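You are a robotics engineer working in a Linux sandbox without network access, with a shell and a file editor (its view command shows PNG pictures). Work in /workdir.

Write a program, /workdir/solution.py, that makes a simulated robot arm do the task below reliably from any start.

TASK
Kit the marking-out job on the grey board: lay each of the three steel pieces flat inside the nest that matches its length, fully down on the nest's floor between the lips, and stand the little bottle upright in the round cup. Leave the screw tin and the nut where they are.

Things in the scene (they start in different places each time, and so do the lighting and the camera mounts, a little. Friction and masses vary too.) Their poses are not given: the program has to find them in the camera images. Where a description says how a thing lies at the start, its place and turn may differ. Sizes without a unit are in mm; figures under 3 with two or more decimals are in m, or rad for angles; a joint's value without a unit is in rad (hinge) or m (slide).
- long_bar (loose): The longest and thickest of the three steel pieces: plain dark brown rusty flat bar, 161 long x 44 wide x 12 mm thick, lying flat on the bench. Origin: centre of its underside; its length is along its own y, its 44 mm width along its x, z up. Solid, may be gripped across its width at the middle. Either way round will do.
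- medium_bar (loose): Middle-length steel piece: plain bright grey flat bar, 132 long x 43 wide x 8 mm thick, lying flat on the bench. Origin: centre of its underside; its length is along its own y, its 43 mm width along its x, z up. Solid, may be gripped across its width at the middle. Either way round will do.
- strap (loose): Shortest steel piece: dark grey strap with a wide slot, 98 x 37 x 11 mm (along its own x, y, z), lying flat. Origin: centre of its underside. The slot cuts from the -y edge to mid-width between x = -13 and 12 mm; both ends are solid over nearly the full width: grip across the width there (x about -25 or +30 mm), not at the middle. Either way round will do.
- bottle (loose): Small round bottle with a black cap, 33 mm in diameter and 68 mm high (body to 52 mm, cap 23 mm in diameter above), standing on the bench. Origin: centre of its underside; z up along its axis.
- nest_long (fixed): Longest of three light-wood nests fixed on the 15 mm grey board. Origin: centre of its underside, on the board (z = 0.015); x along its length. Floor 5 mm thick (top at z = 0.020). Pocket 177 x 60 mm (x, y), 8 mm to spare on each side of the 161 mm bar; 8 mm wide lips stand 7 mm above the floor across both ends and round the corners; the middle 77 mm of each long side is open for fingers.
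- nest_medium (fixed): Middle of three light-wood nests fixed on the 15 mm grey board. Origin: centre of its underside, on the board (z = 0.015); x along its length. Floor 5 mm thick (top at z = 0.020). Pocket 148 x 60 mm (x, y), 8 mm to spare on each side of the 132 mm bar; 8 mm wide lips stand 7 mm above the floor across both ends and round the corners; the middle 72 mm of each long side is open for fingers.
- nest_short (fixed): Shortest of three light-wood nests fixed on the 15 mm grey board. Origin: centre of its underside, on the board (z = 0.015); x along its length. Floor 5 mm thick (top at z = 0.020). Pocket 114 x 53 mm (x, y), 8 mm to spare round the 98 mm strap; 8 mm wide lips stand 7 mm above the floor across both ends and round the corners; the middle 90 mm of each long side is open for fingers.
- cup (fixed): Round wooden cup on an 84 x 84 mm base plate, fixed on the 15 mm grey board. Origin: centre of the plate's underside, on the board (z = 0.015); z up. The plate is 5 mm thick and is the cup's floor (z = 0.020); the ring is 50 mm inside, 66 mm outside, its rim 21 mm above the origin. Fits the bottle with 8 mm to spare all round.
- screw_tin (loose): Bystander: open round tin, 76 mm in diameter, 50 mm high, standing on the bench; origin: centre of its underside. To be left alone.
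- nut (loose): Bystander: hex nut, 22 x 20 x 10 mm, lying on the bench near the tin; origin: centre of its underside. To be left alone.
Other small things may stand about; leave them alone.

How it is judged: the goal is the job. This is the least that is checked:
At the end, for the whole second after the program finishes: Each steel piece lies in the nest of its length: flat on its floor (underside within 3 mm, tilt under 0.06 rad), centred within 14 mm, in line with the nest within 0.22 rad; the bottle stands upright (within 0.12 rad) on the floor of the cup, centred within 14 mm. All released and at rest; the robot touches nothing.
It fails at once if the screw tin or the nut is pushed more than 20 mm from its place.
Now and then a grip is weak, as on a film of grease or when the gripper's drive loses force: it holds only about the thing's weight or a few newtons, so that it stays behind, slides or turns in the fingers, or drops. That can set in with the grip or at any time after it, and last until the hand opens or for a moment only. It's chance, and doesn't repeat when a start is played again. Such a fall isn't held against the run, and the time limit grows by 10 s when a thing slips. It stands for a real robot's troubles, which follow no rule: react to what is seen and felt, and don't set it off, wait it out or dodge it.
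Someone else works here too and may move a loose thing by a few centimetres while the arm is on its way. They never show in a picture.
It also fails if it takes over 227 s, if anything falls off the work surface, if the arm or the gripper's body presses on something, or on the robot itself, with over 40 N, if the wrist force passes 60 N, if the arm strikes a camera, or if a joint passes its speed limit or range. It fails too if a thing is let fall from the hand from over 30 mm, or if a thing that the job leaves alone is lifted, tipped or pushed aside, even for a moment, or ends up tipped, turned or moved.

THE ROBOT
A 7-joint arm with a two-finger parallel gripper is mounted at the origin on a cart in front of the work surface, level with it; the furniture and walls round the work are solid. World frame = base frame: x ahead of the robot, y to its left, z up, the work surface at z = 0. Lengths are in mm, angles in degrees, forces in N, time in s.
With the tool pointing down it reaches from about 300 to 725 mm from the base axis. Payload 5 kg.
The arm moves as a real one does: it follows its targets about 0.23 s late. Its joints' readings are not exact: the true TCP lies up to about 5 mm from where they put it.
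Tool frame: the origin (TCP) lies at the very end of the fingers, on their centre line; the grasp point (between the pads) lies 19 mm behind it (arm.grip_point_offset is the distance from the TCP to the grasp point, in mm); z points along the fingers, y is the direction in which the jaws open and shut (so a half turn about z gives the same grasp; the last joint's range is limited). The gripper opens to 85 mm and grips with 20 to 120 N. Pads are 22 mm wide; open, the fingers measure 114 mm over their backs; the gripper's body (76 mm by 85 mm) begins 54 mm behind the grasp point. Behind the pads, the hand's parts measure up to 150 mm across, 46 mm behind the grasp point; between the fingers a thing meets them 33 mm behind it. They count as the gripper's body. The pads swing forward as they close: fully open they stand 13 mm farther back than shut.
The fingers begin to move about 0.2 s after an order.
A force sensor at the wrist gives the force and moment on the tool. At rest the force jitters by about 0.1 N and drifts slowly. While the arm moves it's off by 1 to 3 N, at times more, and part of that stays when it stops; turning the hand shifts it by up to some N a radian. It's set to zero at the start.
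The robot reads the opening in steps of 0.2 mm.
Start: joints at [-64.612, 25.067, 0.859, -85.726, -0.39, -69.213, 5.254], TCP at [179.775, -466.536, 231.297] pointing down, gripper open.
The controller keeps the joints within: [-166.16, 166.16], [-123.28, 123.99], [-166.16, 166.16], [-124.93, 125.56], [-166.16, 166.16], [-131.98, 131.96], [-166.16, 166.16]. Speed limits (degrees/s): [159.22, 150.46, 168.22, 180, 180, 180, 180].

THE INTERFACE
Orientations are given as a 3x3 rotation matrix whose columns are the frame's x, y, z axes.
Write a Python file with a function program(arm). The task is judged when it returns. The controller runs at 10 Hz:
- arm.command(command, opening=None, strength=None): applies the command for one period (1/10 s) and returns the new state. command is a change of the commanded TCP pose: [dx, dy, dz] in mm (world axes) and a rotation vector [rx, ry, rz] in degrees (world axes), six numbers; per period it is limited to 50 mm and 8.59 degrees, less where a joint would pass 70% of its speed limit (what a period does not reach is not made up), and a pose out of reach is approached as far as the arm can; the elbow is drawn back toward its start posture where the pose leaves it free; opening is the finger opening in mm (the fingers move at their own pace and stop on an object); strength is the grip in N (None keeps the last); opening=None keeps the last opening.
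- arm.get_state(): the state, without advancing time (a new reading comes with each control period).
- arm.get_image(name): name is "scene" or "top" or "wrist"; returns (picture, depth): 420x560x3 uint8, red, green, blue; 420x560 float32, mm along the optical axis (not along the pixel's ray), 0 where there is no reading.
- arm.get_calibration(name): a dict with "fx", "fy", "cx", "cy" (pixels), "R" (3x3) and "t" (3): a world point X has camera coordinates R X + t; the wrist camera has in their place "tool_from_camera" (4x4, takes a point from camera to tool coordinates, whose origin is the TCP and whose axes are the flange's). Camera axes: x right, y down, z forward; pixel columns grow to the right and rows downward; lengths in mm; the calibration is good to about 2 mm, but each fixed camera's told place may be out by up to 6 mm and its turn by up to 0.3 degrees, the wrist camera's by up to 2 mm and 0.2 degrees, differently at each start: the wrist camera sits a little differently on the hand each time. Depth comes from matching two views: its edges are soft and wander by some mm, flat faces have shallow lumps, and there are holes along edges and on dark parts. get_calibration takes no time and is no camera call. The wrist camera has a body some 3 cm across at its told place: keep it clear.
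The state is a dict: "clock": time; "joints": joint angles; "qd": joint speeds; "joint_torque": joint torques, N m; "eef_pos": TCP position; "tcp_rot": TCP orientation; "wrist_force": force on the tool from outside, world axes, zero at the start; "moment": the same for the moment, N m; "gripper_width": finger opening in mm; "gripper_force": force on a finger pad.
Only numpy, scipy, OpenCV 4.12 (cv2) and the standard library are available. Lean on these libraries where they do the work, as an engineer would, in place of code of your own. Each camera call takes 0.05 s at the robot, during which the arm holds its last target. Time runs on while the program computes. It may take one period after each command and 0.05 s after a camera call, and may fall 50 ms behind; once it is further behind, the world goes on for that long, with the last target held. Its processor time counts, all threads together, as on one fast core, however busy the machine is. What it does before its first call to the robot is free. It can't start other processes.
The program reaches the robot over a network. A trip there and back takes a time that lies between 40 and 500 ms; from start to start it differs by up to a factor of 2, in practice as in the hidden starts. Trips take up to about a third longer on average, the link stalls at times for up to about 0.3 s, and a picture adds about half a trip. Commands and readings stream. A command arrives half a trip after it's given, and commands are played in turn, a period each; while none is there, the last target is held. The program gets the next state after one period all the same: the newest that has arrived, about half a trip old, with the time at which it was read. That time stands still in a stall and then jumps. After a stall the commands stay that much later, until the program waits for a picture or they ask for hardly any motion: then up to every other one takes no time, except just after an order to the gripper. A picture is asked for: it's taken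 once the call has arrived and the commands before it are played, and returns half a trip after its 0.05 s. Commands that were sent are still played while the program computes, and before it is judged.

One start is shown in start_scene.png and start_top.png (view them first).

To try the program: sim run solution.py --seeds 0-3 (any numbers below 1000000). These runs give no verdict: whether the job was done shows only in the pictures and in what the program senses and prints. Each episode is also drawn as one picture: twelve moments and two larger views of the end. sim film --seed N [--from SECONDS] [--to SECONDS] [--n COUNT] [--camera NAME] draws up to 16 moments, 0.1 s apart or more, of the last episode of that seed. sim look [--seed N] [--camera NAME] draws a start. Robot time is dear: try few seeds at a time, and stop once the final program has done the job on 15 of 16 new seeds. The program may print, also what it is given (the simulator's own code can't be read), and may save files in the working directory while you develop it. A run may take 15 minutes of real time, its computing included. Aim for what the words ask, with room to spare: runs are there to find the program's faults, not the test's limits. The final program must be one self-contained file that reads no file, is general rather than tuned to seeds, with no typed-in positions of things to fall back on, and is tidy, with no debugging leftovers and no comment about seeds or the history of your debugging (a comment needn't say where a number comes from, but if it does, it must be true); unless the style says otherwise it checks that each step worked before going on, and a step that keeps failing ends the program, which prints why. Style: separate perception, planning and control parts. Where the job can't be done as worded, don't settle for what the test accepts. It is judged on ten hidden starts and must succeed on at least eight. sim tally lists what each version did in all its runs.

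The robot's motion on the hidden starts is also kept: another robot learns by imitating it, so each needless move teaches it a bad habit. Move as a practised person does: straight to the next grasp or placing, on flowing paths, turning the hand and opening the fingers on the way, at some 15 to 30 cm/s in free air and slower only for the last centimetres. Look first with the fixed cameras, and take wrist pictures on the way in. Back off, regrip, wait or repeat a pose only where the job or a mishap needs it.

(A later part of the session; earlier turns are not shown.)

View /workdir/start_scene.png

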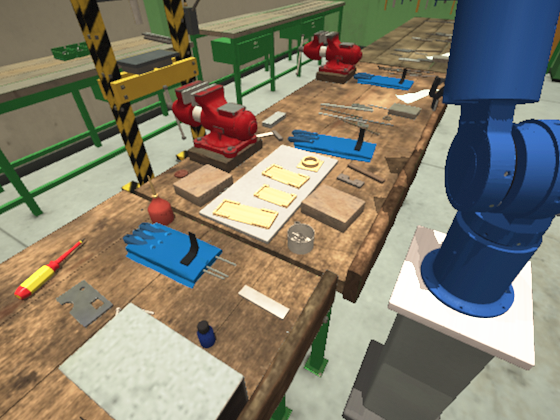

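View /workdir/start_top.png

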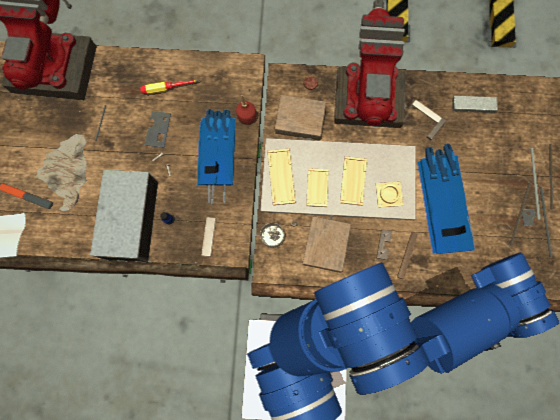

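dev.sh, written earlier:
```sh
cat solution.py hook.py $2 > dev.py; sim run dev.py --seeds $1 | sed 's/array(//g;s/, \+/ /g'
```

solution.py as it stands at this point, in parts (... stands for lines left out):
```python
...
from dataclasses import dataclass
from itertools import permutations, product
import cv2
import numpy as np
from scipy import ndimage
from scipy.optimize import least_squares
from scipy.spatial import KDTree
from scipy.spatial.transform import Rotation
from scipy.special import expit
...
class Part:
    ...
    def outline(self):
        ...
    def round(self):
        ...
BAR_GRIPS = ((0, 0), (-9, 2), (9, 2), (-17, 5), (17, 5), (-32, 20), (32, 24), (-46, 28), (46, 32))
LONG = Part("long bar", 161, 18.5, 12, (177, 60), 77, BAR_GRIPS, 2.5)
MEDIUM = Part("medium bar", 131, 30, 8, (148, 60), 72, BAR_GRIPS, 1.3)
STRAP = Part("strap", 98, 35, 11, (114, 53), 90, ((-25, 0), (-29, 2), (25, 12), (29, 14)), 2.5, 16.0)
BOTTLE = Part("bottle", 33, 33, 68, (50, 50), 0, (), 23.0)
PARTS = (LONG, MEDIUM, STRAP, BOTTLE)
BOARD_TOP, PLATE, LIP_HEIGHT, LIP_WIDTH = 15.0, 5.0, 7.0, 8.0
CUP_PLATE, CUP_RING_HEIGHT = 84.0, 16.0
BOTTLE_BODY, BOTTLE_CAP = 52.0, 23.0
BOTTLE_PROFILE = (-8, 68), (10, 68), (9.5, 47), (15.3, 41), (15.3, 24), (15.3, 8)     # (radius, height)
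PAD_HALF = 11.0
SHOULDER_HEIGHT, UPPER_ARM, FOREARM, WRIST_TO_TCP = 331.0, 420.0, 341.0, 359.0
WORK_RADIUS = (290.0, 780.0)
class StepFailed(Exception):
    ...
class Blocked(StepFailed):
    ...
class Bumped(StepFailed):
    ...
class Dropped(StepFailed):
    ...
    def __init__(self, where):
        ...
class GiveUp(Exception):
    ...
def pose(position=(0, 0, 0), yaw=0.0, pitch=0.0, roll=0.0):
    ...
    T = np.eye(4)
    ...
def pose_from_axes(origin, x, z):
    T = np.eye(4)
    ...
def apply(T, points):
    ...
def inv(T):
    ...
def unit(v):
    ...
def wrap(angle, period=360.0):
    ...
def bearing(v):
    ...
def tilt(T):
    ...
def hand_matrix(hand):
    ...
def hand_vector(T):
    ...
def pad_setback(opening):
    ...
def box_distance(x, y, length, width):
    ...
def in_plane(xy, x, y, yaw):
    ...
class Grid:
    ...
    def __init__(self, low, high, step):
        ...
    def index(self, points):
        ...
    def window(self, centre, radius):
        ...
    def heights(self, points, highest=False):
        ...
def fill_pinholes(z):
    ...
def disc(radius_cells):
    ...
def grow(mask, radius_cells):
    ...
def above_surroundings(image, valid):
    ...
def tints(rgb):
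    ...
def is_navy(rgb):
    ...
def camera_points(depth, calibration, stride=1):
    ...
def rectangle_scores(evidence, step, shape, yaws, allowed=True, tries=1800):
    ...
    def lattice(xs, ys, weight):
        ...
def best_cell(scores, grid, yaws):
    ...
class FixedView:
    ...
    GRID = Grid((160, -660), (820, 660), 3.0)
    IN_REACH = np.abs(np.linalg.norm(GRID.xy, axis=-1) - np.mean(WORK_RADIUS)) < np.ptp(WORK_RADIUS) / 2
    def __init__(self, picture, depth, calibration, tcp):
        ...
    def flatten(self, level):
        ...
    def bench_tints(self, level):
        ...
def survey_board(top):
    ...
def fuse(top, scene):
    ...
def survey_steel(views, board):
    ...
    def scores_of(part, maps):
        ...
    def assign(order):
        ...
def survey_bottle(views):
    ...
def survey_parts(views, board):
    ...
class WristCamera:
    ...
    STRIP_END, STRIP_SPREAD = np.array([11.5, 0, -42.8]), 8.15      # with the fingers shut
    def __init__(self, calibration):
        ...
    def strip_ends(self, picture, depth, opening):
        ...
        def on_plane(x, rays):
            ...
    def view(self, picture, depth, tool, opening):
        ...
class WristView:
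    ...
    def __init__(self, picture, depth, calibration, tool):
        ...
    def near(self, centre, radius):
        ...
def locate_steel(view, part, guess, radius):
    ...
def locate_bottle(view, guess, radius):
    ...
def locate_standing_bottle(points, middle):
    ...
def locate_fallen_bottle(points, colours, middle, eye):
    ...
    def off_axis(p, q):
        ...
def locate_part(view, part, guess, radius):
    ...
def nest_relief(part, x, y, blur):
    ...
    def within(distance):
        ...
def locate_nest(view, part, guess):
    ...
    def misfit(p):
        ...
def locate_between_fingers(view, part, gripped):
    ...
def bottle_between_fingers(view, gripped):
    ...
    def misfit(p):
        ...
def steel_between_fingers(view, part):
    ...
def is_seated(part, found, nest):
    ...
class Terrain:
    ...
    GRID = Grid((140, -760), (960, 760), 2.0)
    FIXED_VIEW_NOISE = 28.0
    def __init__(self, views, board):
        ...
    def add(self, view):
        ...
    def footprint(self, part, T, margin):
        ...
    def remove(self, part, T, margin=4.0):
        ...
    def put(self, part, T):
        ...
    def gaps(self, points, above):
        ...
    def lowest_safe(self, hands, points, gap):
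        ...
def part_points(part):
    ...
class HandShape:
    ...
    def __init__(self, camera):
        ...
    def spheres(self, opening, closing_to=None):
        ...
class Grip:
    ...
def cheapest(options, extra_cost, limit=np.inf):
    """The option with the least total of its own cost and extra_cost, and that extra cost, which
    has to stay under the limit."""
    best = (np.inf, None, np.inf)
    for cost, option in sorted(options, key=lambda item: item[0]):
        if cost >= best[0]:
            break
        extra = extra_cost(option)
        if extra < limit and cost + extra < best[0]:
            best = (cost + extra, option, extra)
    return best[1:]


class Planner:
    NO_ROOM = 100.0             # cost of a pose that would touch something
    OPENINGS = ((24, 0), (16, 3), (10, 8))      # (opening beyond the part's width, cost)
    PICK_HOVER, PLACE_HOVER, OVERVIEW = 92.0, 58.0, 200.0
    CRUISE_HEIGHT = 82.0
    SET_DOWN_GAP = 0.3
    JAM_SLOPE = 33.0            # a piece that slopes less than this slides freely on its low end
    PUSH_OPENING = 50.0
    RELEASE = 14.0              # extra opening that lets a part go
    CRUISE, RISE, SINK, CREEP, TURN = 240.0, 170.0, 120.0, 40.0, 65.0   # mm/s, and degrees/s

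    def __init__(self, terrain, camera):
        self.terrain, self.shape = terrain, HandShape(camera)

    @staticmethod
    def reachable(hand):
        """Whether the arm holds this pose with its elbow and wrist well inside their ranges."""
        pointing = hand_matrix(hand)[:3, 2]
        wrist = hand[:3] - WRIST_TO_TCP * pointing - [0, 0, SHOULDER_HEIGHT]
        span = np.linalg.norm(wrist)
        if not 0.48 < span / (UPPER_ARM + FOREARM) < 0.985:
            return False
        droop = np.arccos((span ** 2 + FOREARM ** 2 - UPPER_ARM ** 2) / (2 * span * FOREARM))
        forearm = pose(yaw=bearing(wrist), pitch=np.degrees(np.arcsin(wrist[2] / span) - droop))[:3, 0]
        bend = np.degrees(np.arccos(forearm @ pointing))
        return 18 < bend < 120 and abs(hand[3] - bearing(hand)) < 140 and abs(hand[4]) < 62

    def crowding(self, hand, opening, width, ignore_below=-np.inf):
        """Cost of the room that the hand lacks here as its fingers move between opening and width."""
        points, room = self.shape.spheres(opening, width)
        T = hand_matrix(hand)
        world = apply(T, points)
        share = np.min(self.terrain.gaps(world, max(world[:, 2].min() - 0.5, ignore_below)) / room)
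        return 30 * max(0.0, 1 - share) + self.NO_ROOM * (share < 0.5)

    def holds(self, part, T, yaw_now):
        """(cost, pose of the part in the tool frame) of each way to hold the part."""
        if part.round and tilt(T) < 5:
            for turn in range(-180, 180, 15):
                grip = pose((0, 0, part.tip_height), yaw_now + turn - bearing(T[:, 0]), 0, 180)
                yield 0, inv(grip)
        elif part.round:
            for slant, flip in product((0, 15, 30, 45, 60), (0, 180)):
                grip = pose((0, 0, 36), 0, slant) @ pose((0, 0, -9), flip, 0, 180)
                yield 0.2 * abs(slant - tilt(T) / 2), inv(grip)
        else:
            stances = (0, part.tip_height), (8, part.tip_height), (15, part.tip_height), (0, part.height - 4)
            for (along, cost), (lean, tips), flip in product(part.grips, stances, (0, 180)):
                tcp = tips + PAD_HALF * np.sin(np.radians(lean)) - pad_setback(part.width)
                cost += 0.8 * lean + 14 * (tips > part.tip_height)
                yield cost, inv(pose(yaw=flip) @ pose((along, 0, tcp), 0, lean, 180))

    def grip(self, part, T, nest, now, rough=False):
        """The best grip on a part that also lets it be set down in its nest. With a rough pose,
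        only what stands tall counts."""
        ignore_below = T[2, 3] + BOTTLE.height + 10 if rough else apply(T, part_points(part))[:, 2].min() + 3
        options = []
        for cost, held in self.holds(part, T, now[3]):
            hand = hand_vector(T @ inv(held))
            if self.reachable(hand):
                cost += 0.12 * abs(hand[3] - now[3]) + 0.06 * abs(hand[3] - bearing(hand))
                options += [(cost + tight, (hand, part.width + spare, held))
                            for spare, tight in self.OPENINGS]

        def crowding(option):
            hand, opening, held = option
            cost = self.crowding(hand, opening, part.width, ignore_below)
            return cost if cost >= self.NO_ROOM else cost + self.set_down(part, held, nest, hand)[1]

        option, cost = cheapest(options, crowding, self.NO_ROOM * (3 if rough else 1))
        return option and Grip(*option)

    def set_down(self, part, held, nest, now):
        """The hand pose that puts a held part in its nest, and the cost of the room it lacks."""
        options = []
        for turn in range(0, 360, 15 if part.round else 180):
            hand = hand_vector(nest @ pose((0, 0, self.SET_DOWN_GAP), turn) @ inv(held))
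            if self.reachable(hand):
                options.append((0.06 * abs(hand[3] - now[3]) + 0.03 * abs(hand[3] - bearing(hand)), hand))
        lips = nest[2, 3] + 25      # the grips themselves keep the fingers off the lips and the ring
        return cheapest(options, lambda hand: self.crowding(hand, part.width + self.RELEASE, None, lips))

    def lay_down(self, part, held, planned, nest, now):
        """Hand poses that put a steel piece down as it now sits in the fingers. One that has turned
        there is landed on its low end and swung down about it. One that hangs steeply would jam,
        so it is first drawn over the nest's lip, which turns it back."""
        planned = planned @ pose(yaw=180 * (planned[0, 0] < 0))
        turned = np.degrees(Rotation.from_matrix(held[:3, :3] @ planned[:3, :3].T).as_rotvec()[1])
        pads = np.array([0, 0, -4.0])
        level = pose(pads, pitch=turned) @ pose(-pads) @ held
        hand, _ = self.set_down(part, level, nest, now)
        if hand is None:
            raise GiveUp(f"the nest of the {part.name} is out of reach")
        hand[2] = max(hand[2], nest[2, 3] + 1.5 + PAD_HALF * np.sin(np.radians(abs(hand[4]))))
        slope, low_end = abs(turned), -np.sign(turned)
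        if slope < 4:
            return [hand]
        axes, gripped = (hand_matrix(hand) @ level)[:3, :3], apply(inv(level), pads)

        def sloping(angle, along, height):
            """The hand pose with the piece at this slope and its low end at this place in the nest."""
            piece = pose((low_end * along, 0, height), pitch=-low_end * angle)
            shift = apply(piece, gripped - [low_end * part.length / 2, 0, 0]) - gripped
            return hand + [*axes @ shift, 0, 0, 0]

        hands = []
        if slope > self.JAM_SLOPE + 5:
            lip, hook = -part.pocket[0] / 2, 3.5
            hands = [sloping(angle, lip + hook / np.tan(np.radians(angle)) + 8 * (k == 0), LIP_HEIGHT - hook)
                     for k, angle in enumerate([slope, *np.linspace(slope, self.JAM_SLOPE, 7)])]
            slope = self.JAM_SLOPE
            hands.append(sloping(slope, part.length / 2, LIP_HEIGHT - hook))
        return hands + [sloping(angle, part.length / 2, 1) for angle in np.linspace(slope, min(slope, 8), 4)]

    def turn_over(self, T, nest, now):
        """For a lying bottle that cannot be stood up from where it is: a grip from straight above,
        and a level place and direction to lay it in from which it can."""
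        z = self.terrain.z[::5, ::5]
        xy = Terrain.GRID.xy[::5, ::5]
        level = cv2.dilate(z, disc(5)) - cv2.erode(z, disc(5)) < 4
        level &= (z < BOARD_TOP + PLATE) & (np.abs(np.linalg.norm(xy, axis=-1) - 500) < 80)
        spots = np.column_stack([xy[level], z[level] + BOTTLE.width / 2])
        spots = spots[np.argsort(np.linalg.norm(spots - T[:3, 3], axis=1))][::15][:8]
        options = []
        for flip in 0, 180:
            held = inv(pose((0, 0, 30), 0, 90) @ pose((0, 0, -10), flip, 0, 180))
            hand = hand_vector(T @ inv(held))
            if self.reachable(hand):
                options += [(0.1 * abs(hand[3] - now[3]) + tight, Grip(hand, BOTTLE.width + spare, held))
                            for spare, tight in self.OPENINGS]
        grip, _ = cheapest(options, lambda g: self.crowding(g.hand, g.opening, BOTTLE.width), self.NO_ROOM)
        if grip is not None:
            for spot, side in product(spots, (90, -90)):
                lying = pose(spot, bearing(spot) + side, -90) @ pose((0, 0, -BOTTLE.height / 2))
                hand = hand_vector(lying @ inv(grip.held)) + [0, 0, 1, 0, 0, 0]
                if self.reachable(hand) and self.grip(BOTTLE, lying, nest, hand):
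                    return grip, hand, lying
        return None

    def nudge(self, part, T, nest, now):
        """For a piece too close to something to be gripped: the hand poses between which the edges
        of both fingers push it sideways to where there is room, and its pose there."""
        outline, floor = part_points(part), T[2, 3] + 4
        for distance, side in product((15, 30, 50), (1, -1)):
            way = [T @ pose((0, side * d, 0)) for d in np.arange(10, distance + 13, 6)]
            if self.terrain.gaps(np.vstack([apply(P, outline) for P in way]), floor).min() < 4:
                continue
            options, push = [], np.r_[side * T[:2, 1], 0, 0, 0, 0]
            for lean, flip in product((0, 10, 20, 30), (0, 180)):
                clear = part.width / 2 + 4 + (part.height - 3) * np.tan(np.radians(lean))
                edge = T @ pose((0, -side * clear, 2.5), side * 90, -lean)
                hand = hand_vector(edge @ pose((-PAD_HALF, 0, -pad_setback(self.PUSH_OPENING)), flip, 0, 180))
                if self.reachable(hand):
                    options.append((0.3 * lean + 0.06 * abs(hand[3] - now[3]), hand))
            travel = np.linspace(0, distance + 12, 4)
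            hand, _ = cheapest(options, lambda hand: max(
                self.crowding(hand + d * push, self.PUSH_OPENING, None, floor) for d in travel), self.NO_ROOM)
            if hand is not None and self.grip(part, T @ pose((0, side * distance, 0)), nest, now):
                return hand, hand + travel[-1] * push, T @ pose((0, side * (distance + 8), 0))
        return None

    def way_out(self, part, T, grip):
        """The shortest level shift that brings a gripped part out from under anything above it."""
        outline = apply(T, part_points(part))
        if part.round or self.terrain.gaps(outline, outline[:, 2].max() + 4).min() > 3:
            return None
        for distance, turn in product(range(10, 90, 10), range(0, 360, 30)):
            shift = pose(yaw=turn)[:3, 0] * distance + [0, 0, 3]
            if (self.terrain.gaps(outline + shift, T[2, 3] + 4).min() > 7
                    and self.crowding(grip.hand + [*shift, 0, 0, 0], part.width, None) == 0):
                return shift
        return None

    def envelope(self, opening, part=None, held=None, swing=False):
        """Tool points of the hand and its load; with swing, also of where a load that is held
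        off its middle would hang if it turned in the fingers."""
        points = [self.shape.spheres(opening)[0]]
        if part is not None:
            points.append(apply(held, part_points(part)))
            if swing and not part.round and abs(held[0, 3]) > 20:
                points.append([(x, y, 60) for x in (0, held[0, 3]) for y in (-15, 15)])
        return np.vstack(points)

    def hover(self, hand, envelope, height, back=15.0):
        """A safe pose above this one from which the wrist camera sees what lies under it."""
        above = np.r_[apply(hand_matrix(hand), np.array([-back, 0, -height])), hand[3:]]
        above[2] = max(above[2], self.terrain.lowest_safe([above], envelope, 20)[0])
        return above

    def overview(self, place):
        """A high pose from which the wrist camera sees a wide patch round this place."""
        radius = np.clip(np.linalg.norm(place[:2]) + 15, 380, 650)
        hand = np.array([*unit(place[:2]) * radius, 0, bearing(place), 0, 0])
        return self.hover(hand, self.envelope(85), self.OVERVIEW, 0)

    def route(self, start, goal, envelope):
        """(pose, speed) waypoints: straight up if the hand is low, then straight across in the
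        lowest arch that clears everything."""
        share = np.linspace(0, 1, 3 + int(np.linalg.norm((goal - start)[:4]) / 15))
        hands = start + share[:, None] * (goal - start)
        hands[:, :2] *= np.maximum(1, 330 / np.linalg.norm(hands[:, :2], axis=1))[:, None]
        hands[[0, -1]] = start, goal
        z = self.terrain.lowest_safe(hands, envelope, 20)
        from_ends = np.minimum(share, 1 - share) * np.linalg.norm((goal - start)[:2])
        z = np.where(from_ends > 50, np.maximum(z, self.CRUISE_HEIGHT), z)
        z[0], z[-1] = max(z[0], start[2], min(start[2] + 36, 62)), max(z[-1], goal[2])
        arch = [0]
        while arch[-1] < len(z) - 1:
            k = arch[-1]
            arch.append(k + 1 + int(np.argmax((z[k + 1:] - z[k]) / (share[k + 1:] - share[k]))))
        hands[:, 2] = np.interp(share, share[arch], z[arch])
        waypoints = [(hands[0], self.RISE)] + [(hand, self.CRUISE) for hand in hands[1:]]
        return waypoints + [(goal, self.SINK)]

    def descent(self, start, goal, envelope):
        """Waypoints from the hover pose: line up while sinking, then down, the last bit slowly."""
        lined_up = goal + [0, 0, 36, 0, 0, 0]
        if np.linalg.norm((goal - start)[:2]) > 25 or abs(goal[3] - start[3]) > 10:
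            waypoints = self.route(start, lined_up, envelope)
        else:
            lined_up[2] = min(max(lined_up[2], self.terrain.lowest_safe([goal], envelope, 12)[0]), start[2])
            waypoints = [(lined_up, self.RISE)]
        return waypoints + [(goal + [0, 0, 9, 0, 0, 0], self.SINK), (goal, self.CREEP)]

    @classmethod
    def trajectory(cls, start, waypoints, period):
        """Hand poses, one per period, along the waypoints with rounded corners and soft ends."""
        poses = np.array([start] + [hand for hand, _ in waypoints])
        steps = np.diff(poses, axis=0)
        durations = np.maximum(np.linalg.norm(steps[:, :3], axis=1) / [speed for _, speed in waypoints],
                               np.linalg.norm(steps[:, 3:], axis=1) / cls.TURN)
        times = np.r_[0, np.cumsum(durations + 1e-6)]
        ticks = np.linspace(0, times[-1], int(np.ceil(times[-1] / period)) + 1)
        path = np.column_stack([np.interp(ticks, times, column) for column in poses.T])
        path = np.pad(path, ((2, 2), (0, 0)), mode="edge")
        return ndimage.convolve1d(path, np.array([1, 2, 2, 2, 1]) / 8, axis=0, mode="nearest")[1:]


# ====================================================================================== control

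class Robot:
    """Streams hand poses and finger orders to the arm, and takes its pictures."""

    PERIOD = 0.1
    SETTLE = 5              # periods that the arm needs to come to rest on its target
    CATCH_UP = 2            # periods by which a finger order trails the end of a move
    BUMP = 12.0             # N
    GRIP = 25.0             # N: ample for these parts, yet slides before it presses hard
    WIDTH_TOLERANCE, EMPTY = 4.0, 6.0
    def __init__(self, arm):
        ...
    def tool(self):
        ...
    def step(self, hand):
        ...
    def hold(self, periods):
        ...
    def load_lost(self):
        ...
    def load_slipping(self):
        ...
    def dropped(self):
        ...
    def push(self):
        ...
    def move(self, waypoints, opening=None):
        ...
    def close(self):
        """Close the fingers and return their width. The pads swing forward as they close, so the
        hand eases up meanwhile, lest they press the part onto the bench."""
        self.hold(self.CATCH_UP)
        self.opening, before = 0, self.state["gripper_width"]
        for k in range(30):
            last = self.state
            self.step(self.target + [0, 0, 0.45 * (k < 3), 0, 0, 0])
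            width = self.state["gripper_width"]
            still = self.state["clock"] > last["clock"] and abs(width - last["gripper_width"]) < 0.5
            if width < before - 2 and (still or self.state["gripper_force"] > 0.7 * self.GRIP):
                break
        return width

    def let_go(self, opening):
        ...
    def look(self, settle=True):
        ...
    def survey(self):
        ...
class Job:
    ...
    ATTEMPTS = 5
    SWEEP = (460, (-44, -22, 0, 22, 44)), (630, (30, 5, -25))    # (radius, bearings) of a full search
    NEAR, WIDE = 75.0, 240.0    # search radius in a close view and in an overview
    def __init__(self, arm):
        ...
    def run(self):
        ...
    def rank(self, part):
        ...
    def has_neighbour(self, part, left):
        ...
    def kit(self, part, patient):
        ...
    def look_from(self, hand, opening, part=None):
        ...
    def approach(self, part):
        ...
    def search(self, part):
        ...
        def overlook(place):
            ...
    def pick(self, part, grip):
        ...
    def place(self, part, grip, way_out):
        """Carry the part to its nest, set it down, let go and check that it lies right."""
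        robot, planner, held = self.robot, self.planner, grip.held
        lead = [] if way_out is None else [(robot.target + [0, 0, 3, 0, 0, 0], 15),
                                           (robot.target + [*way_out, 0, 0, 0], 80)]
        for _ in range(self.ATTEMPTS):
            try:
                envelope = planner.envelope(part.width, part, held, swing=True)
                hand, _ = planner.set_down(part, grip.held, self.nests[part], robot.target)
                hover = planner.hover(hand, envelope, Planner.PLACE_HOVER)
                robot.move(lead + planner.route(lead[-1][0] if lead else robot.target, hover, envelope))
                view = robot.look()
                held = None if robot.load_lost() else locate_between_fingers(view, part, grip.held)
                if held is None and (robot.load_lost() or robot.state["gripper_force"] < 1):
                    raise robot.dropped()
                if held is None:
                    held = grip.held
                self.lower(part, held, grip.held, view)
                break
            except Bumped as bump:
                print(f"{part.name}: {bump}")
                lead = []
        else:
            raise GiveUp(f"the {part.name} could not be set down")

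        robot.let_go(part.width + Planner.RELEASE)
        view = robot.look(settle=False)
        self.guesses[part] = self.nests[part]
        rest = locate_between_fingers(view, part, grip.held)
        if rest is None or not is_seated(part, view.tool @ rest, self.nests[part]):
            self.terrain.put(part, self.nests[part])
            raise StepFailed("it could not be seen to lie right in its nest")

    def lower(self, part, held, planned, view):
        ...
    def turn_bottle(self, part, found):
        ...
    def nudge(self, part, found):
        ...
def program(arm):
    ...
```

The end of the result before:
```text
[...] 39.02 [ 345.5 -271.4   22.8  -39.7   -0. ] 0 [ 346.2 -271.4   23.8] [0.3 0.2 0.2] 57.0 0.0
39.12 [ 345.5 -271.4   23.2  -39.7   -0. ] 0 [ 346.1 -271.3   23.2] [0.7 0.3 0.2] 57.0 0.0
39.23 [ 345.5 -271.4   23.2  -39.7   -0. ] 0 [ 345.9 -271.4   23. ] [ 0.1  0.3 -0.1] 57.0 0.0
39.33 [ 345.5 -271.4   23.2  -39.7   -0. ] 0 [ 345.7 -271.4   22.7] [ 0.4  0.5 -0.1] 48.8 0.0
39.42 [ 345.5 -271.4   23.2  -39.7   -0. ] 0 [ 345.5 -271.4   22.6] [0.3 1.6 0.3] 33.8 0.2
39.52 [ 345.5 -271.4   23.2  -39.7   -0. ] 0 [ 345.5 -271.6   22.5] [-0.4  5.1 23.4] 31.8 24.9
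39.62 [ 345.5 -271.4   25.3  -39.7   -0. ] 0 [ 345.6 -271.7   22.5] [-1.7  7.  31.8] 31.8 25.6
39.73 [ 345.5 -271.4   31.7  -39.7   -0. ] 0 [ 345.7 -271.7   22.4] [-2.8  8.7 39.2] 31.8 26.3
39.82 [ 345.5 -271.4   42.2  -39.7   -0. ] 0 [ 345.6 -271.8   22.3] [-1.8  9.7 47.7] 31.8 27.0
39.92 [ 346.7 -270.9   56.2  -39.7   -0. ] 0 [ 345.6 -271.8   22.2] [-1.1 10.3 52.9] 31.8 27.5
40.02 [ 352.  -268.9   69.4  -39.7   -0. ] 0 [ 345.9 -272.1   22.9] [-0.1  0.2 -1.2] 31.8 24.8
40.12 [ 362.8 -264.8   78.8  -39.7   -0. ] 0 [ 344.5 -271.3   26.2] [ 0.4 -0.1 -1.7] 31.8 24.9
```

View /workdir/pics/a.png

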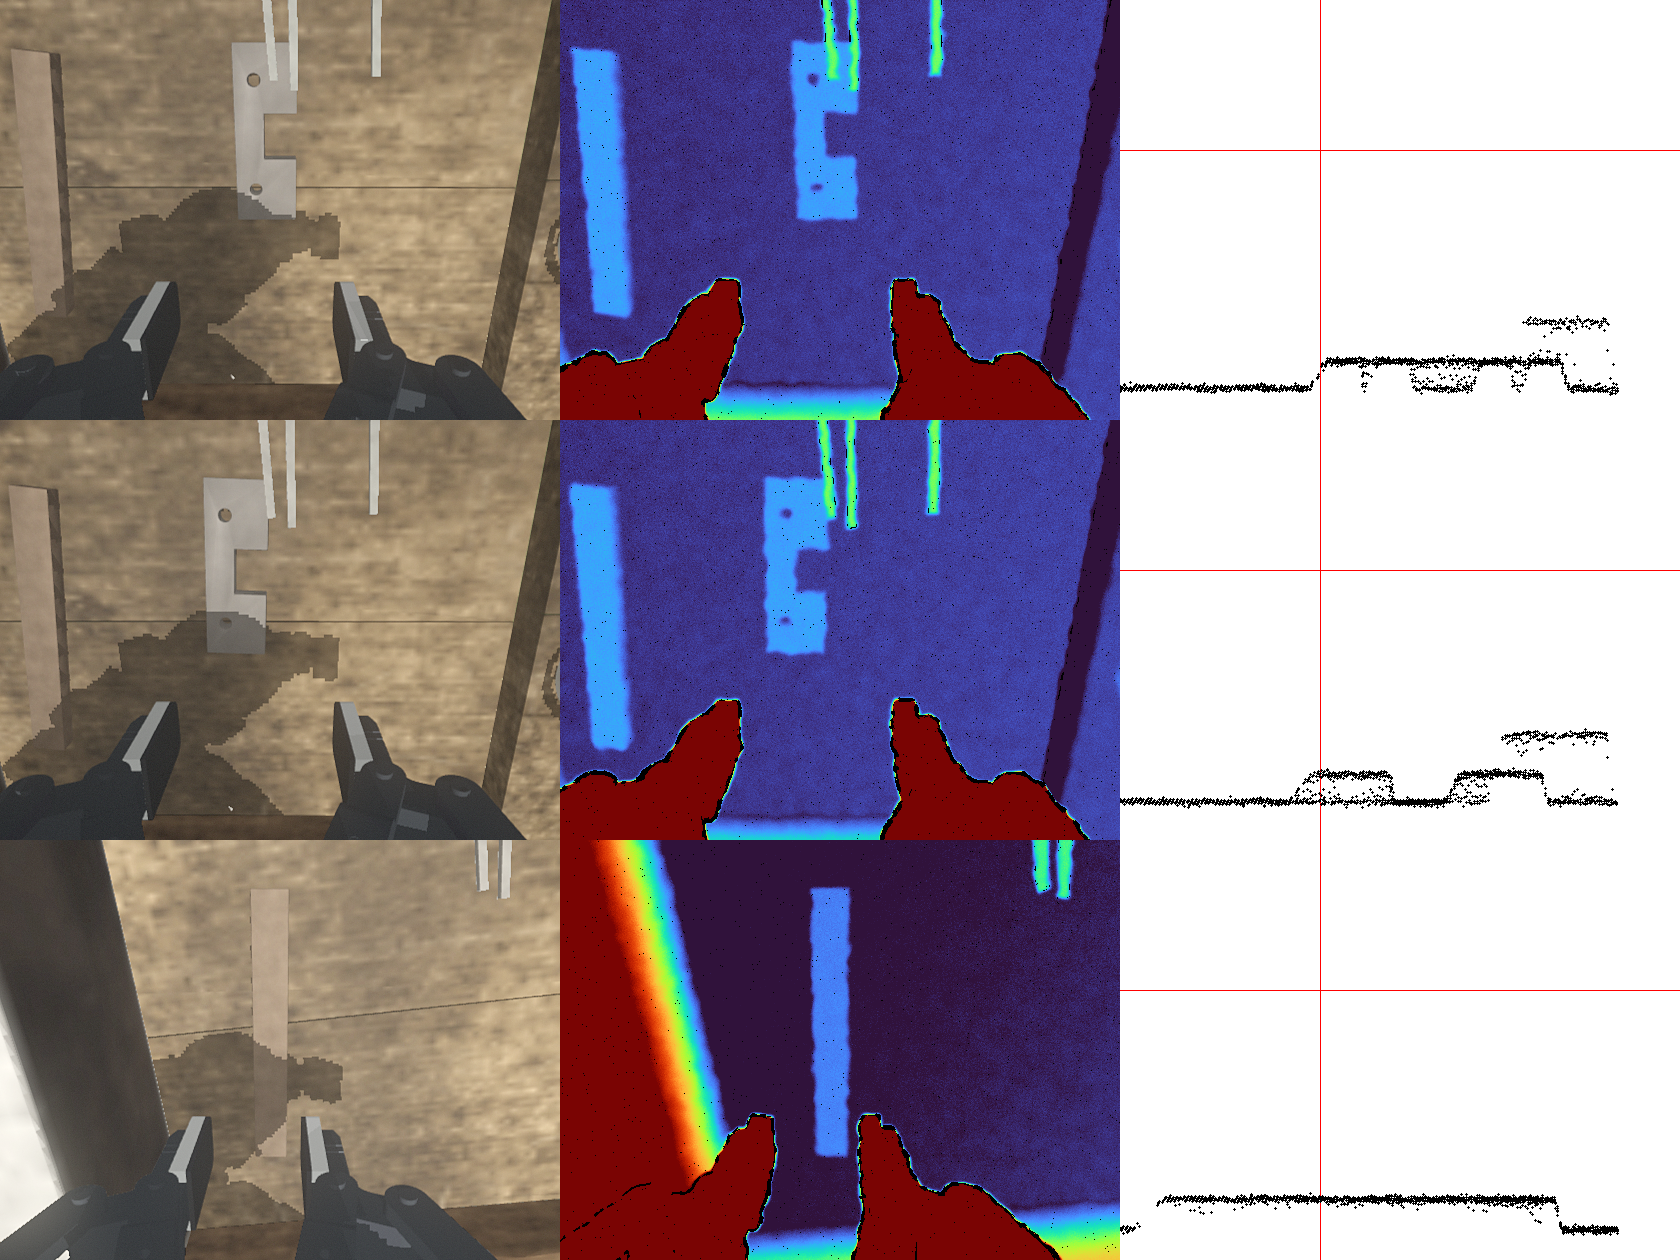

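```bash
cd /workdir && cat > e8.py <<'E'
exec(open('ed.py').read())
rep('''hand eases up meanwhile, lest they press the part onto the bench."""''','''hand starts to rise meanwhile, lest they press the part onto the bench."""''')
rep('''        for k in range(30):
            last = self.state
            self.step(self.target + [0, 0, 0.45 * (k < 3), 0, 0, 0])
''','''        for rise in np.pad(self.EASE_UP, (0, 25)):
            last = self.state
            self.step(self.target + [0, 0, rise, 0, 0, 0])
''')
rep('''    WIDTH_TOLERANCE, EMPTY''','''    EASE_UP = 0.4, 0.5, 0.7, 1.0, 1.2, 0.7      # rise in each period after the order to close
    WIDTH_TOLERANCE, EMPTY''')
rep('''        lead = [] if way_out is None else [(robot.target + [0, 0, 3, 0, 0, 0], 15),
                                           (robot.target + [*way_out, 0, 0, 0], 80)]
''','''        lead = [] if way_out is None else [(robot.target + [*way_out[:2], 0, 0, 0, 0], 80)]
''')
save()
E
python e8.py; cat >> hook.py <<'E'
_cv=WristCamera.view
def _v(self,p,d,T,w):
    r=_G['r']; print('      look qd %.2f'%np.abs(r.state['qd']).max(),'err',(hand_vector(T)-r.target)); return _cv(self,p,d,T,w)
WristCamera.view=_v
E
python - <<'E'
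import pickle,numpy as np,solution as S
np.set_printoptions(suppress=True,precision=1,linewidth=200)
print(S.hand_vector(pickle.load(open('data/r6844/w09.pkl','rb'))[3]))
L=pickle.load(open('data/r6844/log.pkl','rb'))
for h,o,s in L[-22::2]: print(s['clock'],s['joints'],s['qd'])
E
bash dev.sh 104
```

```text
[441.5 429.4  89.9  -6.6  -0.2  -0.2]
40.575 [ 30.1  47.4  16.7 -90.8   3.1 -28.1 -45.8] [-0.  -1.1 -2.   0.   3.6  0.  -2.8]
40.775 [ 30.3  46.7  16.1 -90.8   3.8 -28.8 -46. ] [ 3.9 -7.1 -5.   0.2  4.2 -8.9 -0. ]
40.975 [ 32.6  44.9  13.8 -90.5   4.7 -30.4 -42.5] [ 19.7  -8.8 -19.8   4.2   4.3  -6.9  32. ]
41.175 [ 38.1  43.8   8.2 -89.3   5.4 -31.9 -33. ] [ 33.5  -1.3 -34.    8.6   2.4  -9.3  60. ]
41.375 [ 44.9  43.8   1.3 -86.9   5.7 -34.5 -19.7] [ 32.3   1.6 -32.5  15.2   1.  -17.4  69.4]
41.575 [ 50.4  45.   -4.3 -83.4   5.9 -38.9  -5.8] [ 22.2   8.1 -23.6  19.3   0.8 -25.1  68.2]
41.775 [ 53.8  46.6  -8.1 -79.3   6.1 -44.3   7.5] [ 11.9   8.5 -14.4  21.6   1.8 -28.8  63.9]
41.9667 [ 55.3  48.2 -10.2 -75.2   6.6 -49.9  19.4] [  3.6   7.9  -7.4  21.5   3.4 -29.3  59.7]
42.0833 [ 55.4  49.1 -10.9 -72.7   7.  -53.3  26.3] [ -0.3   7.1  -4.3  20.5   4.4 -28.2  57.4]
42.375 [ 54.9  50.6 -11.3 -67.8   8.4 -60.2  41.1] [ -4.7   2.7  -0.1  11.    3.5 -15.7  35.6]
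42.575 [ 54.1  50.9 -11.3 -66.5   8.8 -62.2  46.2] [-3.5 -0.  -0.1  3.6 -0.1 -6.7 19. ]
seed 104: ran (64.05 s 2.53 s of it while the program computed)
  peaks (forces smoothed over 0.04 s; joint_speed as a share of its limit): {'wrist_N': 54.44 'joint_speed': 0.43}
  printed:
    data/r6844
          look qd 1.40 err [-0.4 -0.5  0.5  0.   0.  -0. ]
      4.5 locate_part ('medium bar' [ 395.2 -348.2 -1.2 -16.5 0.  0. ]) [ 4.2 -6.2]))
       grip [ 364.6 -339.1    0.8  -16.5    8.    -0. ] 54 held [  31.4   -0.     6.5    0.    -8.  -180. ]
      6.7   width 28.905 push 1.7
          look qd 0.50 err [ 0.6  0.1  1.   0.   0.1 -0. ]
      9.5 locate_between_fingers [ 31.2   0.    8.2   0.   -9.2 180. ]
      9.5 locate_nest ([ 624.7 -295.5 17.3 -1.7 0.  0. ]) [ 5.7 -4.5]))
          look qd 0.39 err [ 0.2 -0.4  0.6  0.   0.1 -0. ]
     11.8 locate_between_fingers [ 33.    0.    7.8   0.   -8.2 180. ]
       seated True [ 1.8 -0.4  0.9  0.   0.1 -0. ]
    medium bar: in place
          look qd 0.25 err [ 0.1 -0.8  0.7 -0.1  0.1  0. ]
     16.1 locate_part ('strap' [493.2 321.6 -1.6 -0.4 0.  0. ]) [ 9.2 -2.4]))
       grip [468.2 321.8  -0.4  -0.4   0.   -0. ] 59 held [  25.    -0.     1.2    0.     0.  -180. ]
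     18.3   width 33.825 push 12.8
       way out [15. 26.  3.]
          look qd 0.59 err [0.2 0.4 0.9 0.  0.1 0. ]
     22.8 locate_between_fingers [ 24.6   0.    2.5   0.   -0.6 180. ]
     22.8 locate_nest ([ 585.8 -167.5 18.8 0.9 0.  0. ]) [ 5.8 -5.5]))
          look qd 0.08 err [ 0.  -0.6  0.6 -0.1  0.1 -0. ]
     25.3 locate_between_fingers [ 25.3   0.    3.5   0.   -0.2 180. ]
       seated True [ 0.7 -0.6 -0.3 -0.1  0.2 -0. ]
    strap: in place
          look qd 0.39 err [-0.2 -0.4  0.8  0.   0.1  0. ]
     29.8 locate_part ('long bar' [459.7 451.7 -1.6 -6.6 0.  0. ]) [11.7 -1.3]))
          look qd 3.11 err [-0.1 -0.2 -1.4  0.  -0.  -0.1]
     37.5 locate_part ('long bar' [457.1 424.9 -4.7 -6.6 0.  0. ]) [ 0.1 -4. ]))
       grip [457.1 424.9  -2.3  -6.6   0.   -0. ] 42.5 held [   0.    -0.     2.4    0.     0.  -180. ]
    long bar: the fingers closed to 34 mm
          look qd 0.39 err [-1.4  1.3  0.5  0.2  0.1  0. ]
     42.4 locate_part ('long bar' [456.1 424.3 -0.7 -6.1 0.  0. ]) [-1.  -0.6]))
       grip [456.1 424.3   1.7  -6.1   0.   -0. ] 42.5 held [   0.    -0.     2.4    0.     0.  -180. ]
     44.5   width 19.064999999999998 push 15.6
          look qd 0.34 err [-0.1  0.1  0.7  0.   0.1  0. ]
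     48.2 locate_between_fingers [  0.5   0.    4.2   0.   -0.1 180. ]
     48.2 locate_nest ([623.1 -42.  18.3 -7.8 0.  0. ]) [ 7.1 -6. ]))
          look qd 0.09 err [ 0.4 -0.3  0.9  0.   0.1  0. ]
     50.6 locate_between_fingers [  1.7   0.    5.1   0.   -0.3 180. ]
       seated True [ 1.5 -0.2  0.2  0.   0.2  0. ]
    long bar: in place
          look qd 0.32 err [ 0.2  0.   0.8  0.   0.1 -0. ]
     53.6 locate_part ('bottle' [ 419.7 -283.  -1.8 0.  0.  0. ]) [  7.7 -13. ]))
       grip [ 419.7 -283.    21.2   -7.8    0.    -0. ] 57 held [  0.   -0.   23.   -7.8   0.  180. ]
     55.7   width 31.365 push 13.6
          look qd 0.58 err [-0.2  1.1  1.1  0.1  0.1  0. ]
     59.2 locate_between_fingers [ -1.   0.  24.   0.   0. 180.]
     59.2 locate_nest ([705.1 72.3 17.7 -0.3 0.  0. ]) [ 8.1 -5.7]))
          look qd 0.11 err [ 0.2 -0.   0.7  0.   0.1  0. ]
     61.5 locate_between_fingers [  0.5   0.   25.    0.    0.  180. ]
       seated True [ 1.7  0.  -0.   0.  -0.1  0. ]
    bottle: in place
seed 104 drawn picture: /workdir/pics/film_38_104.png
1 run
```

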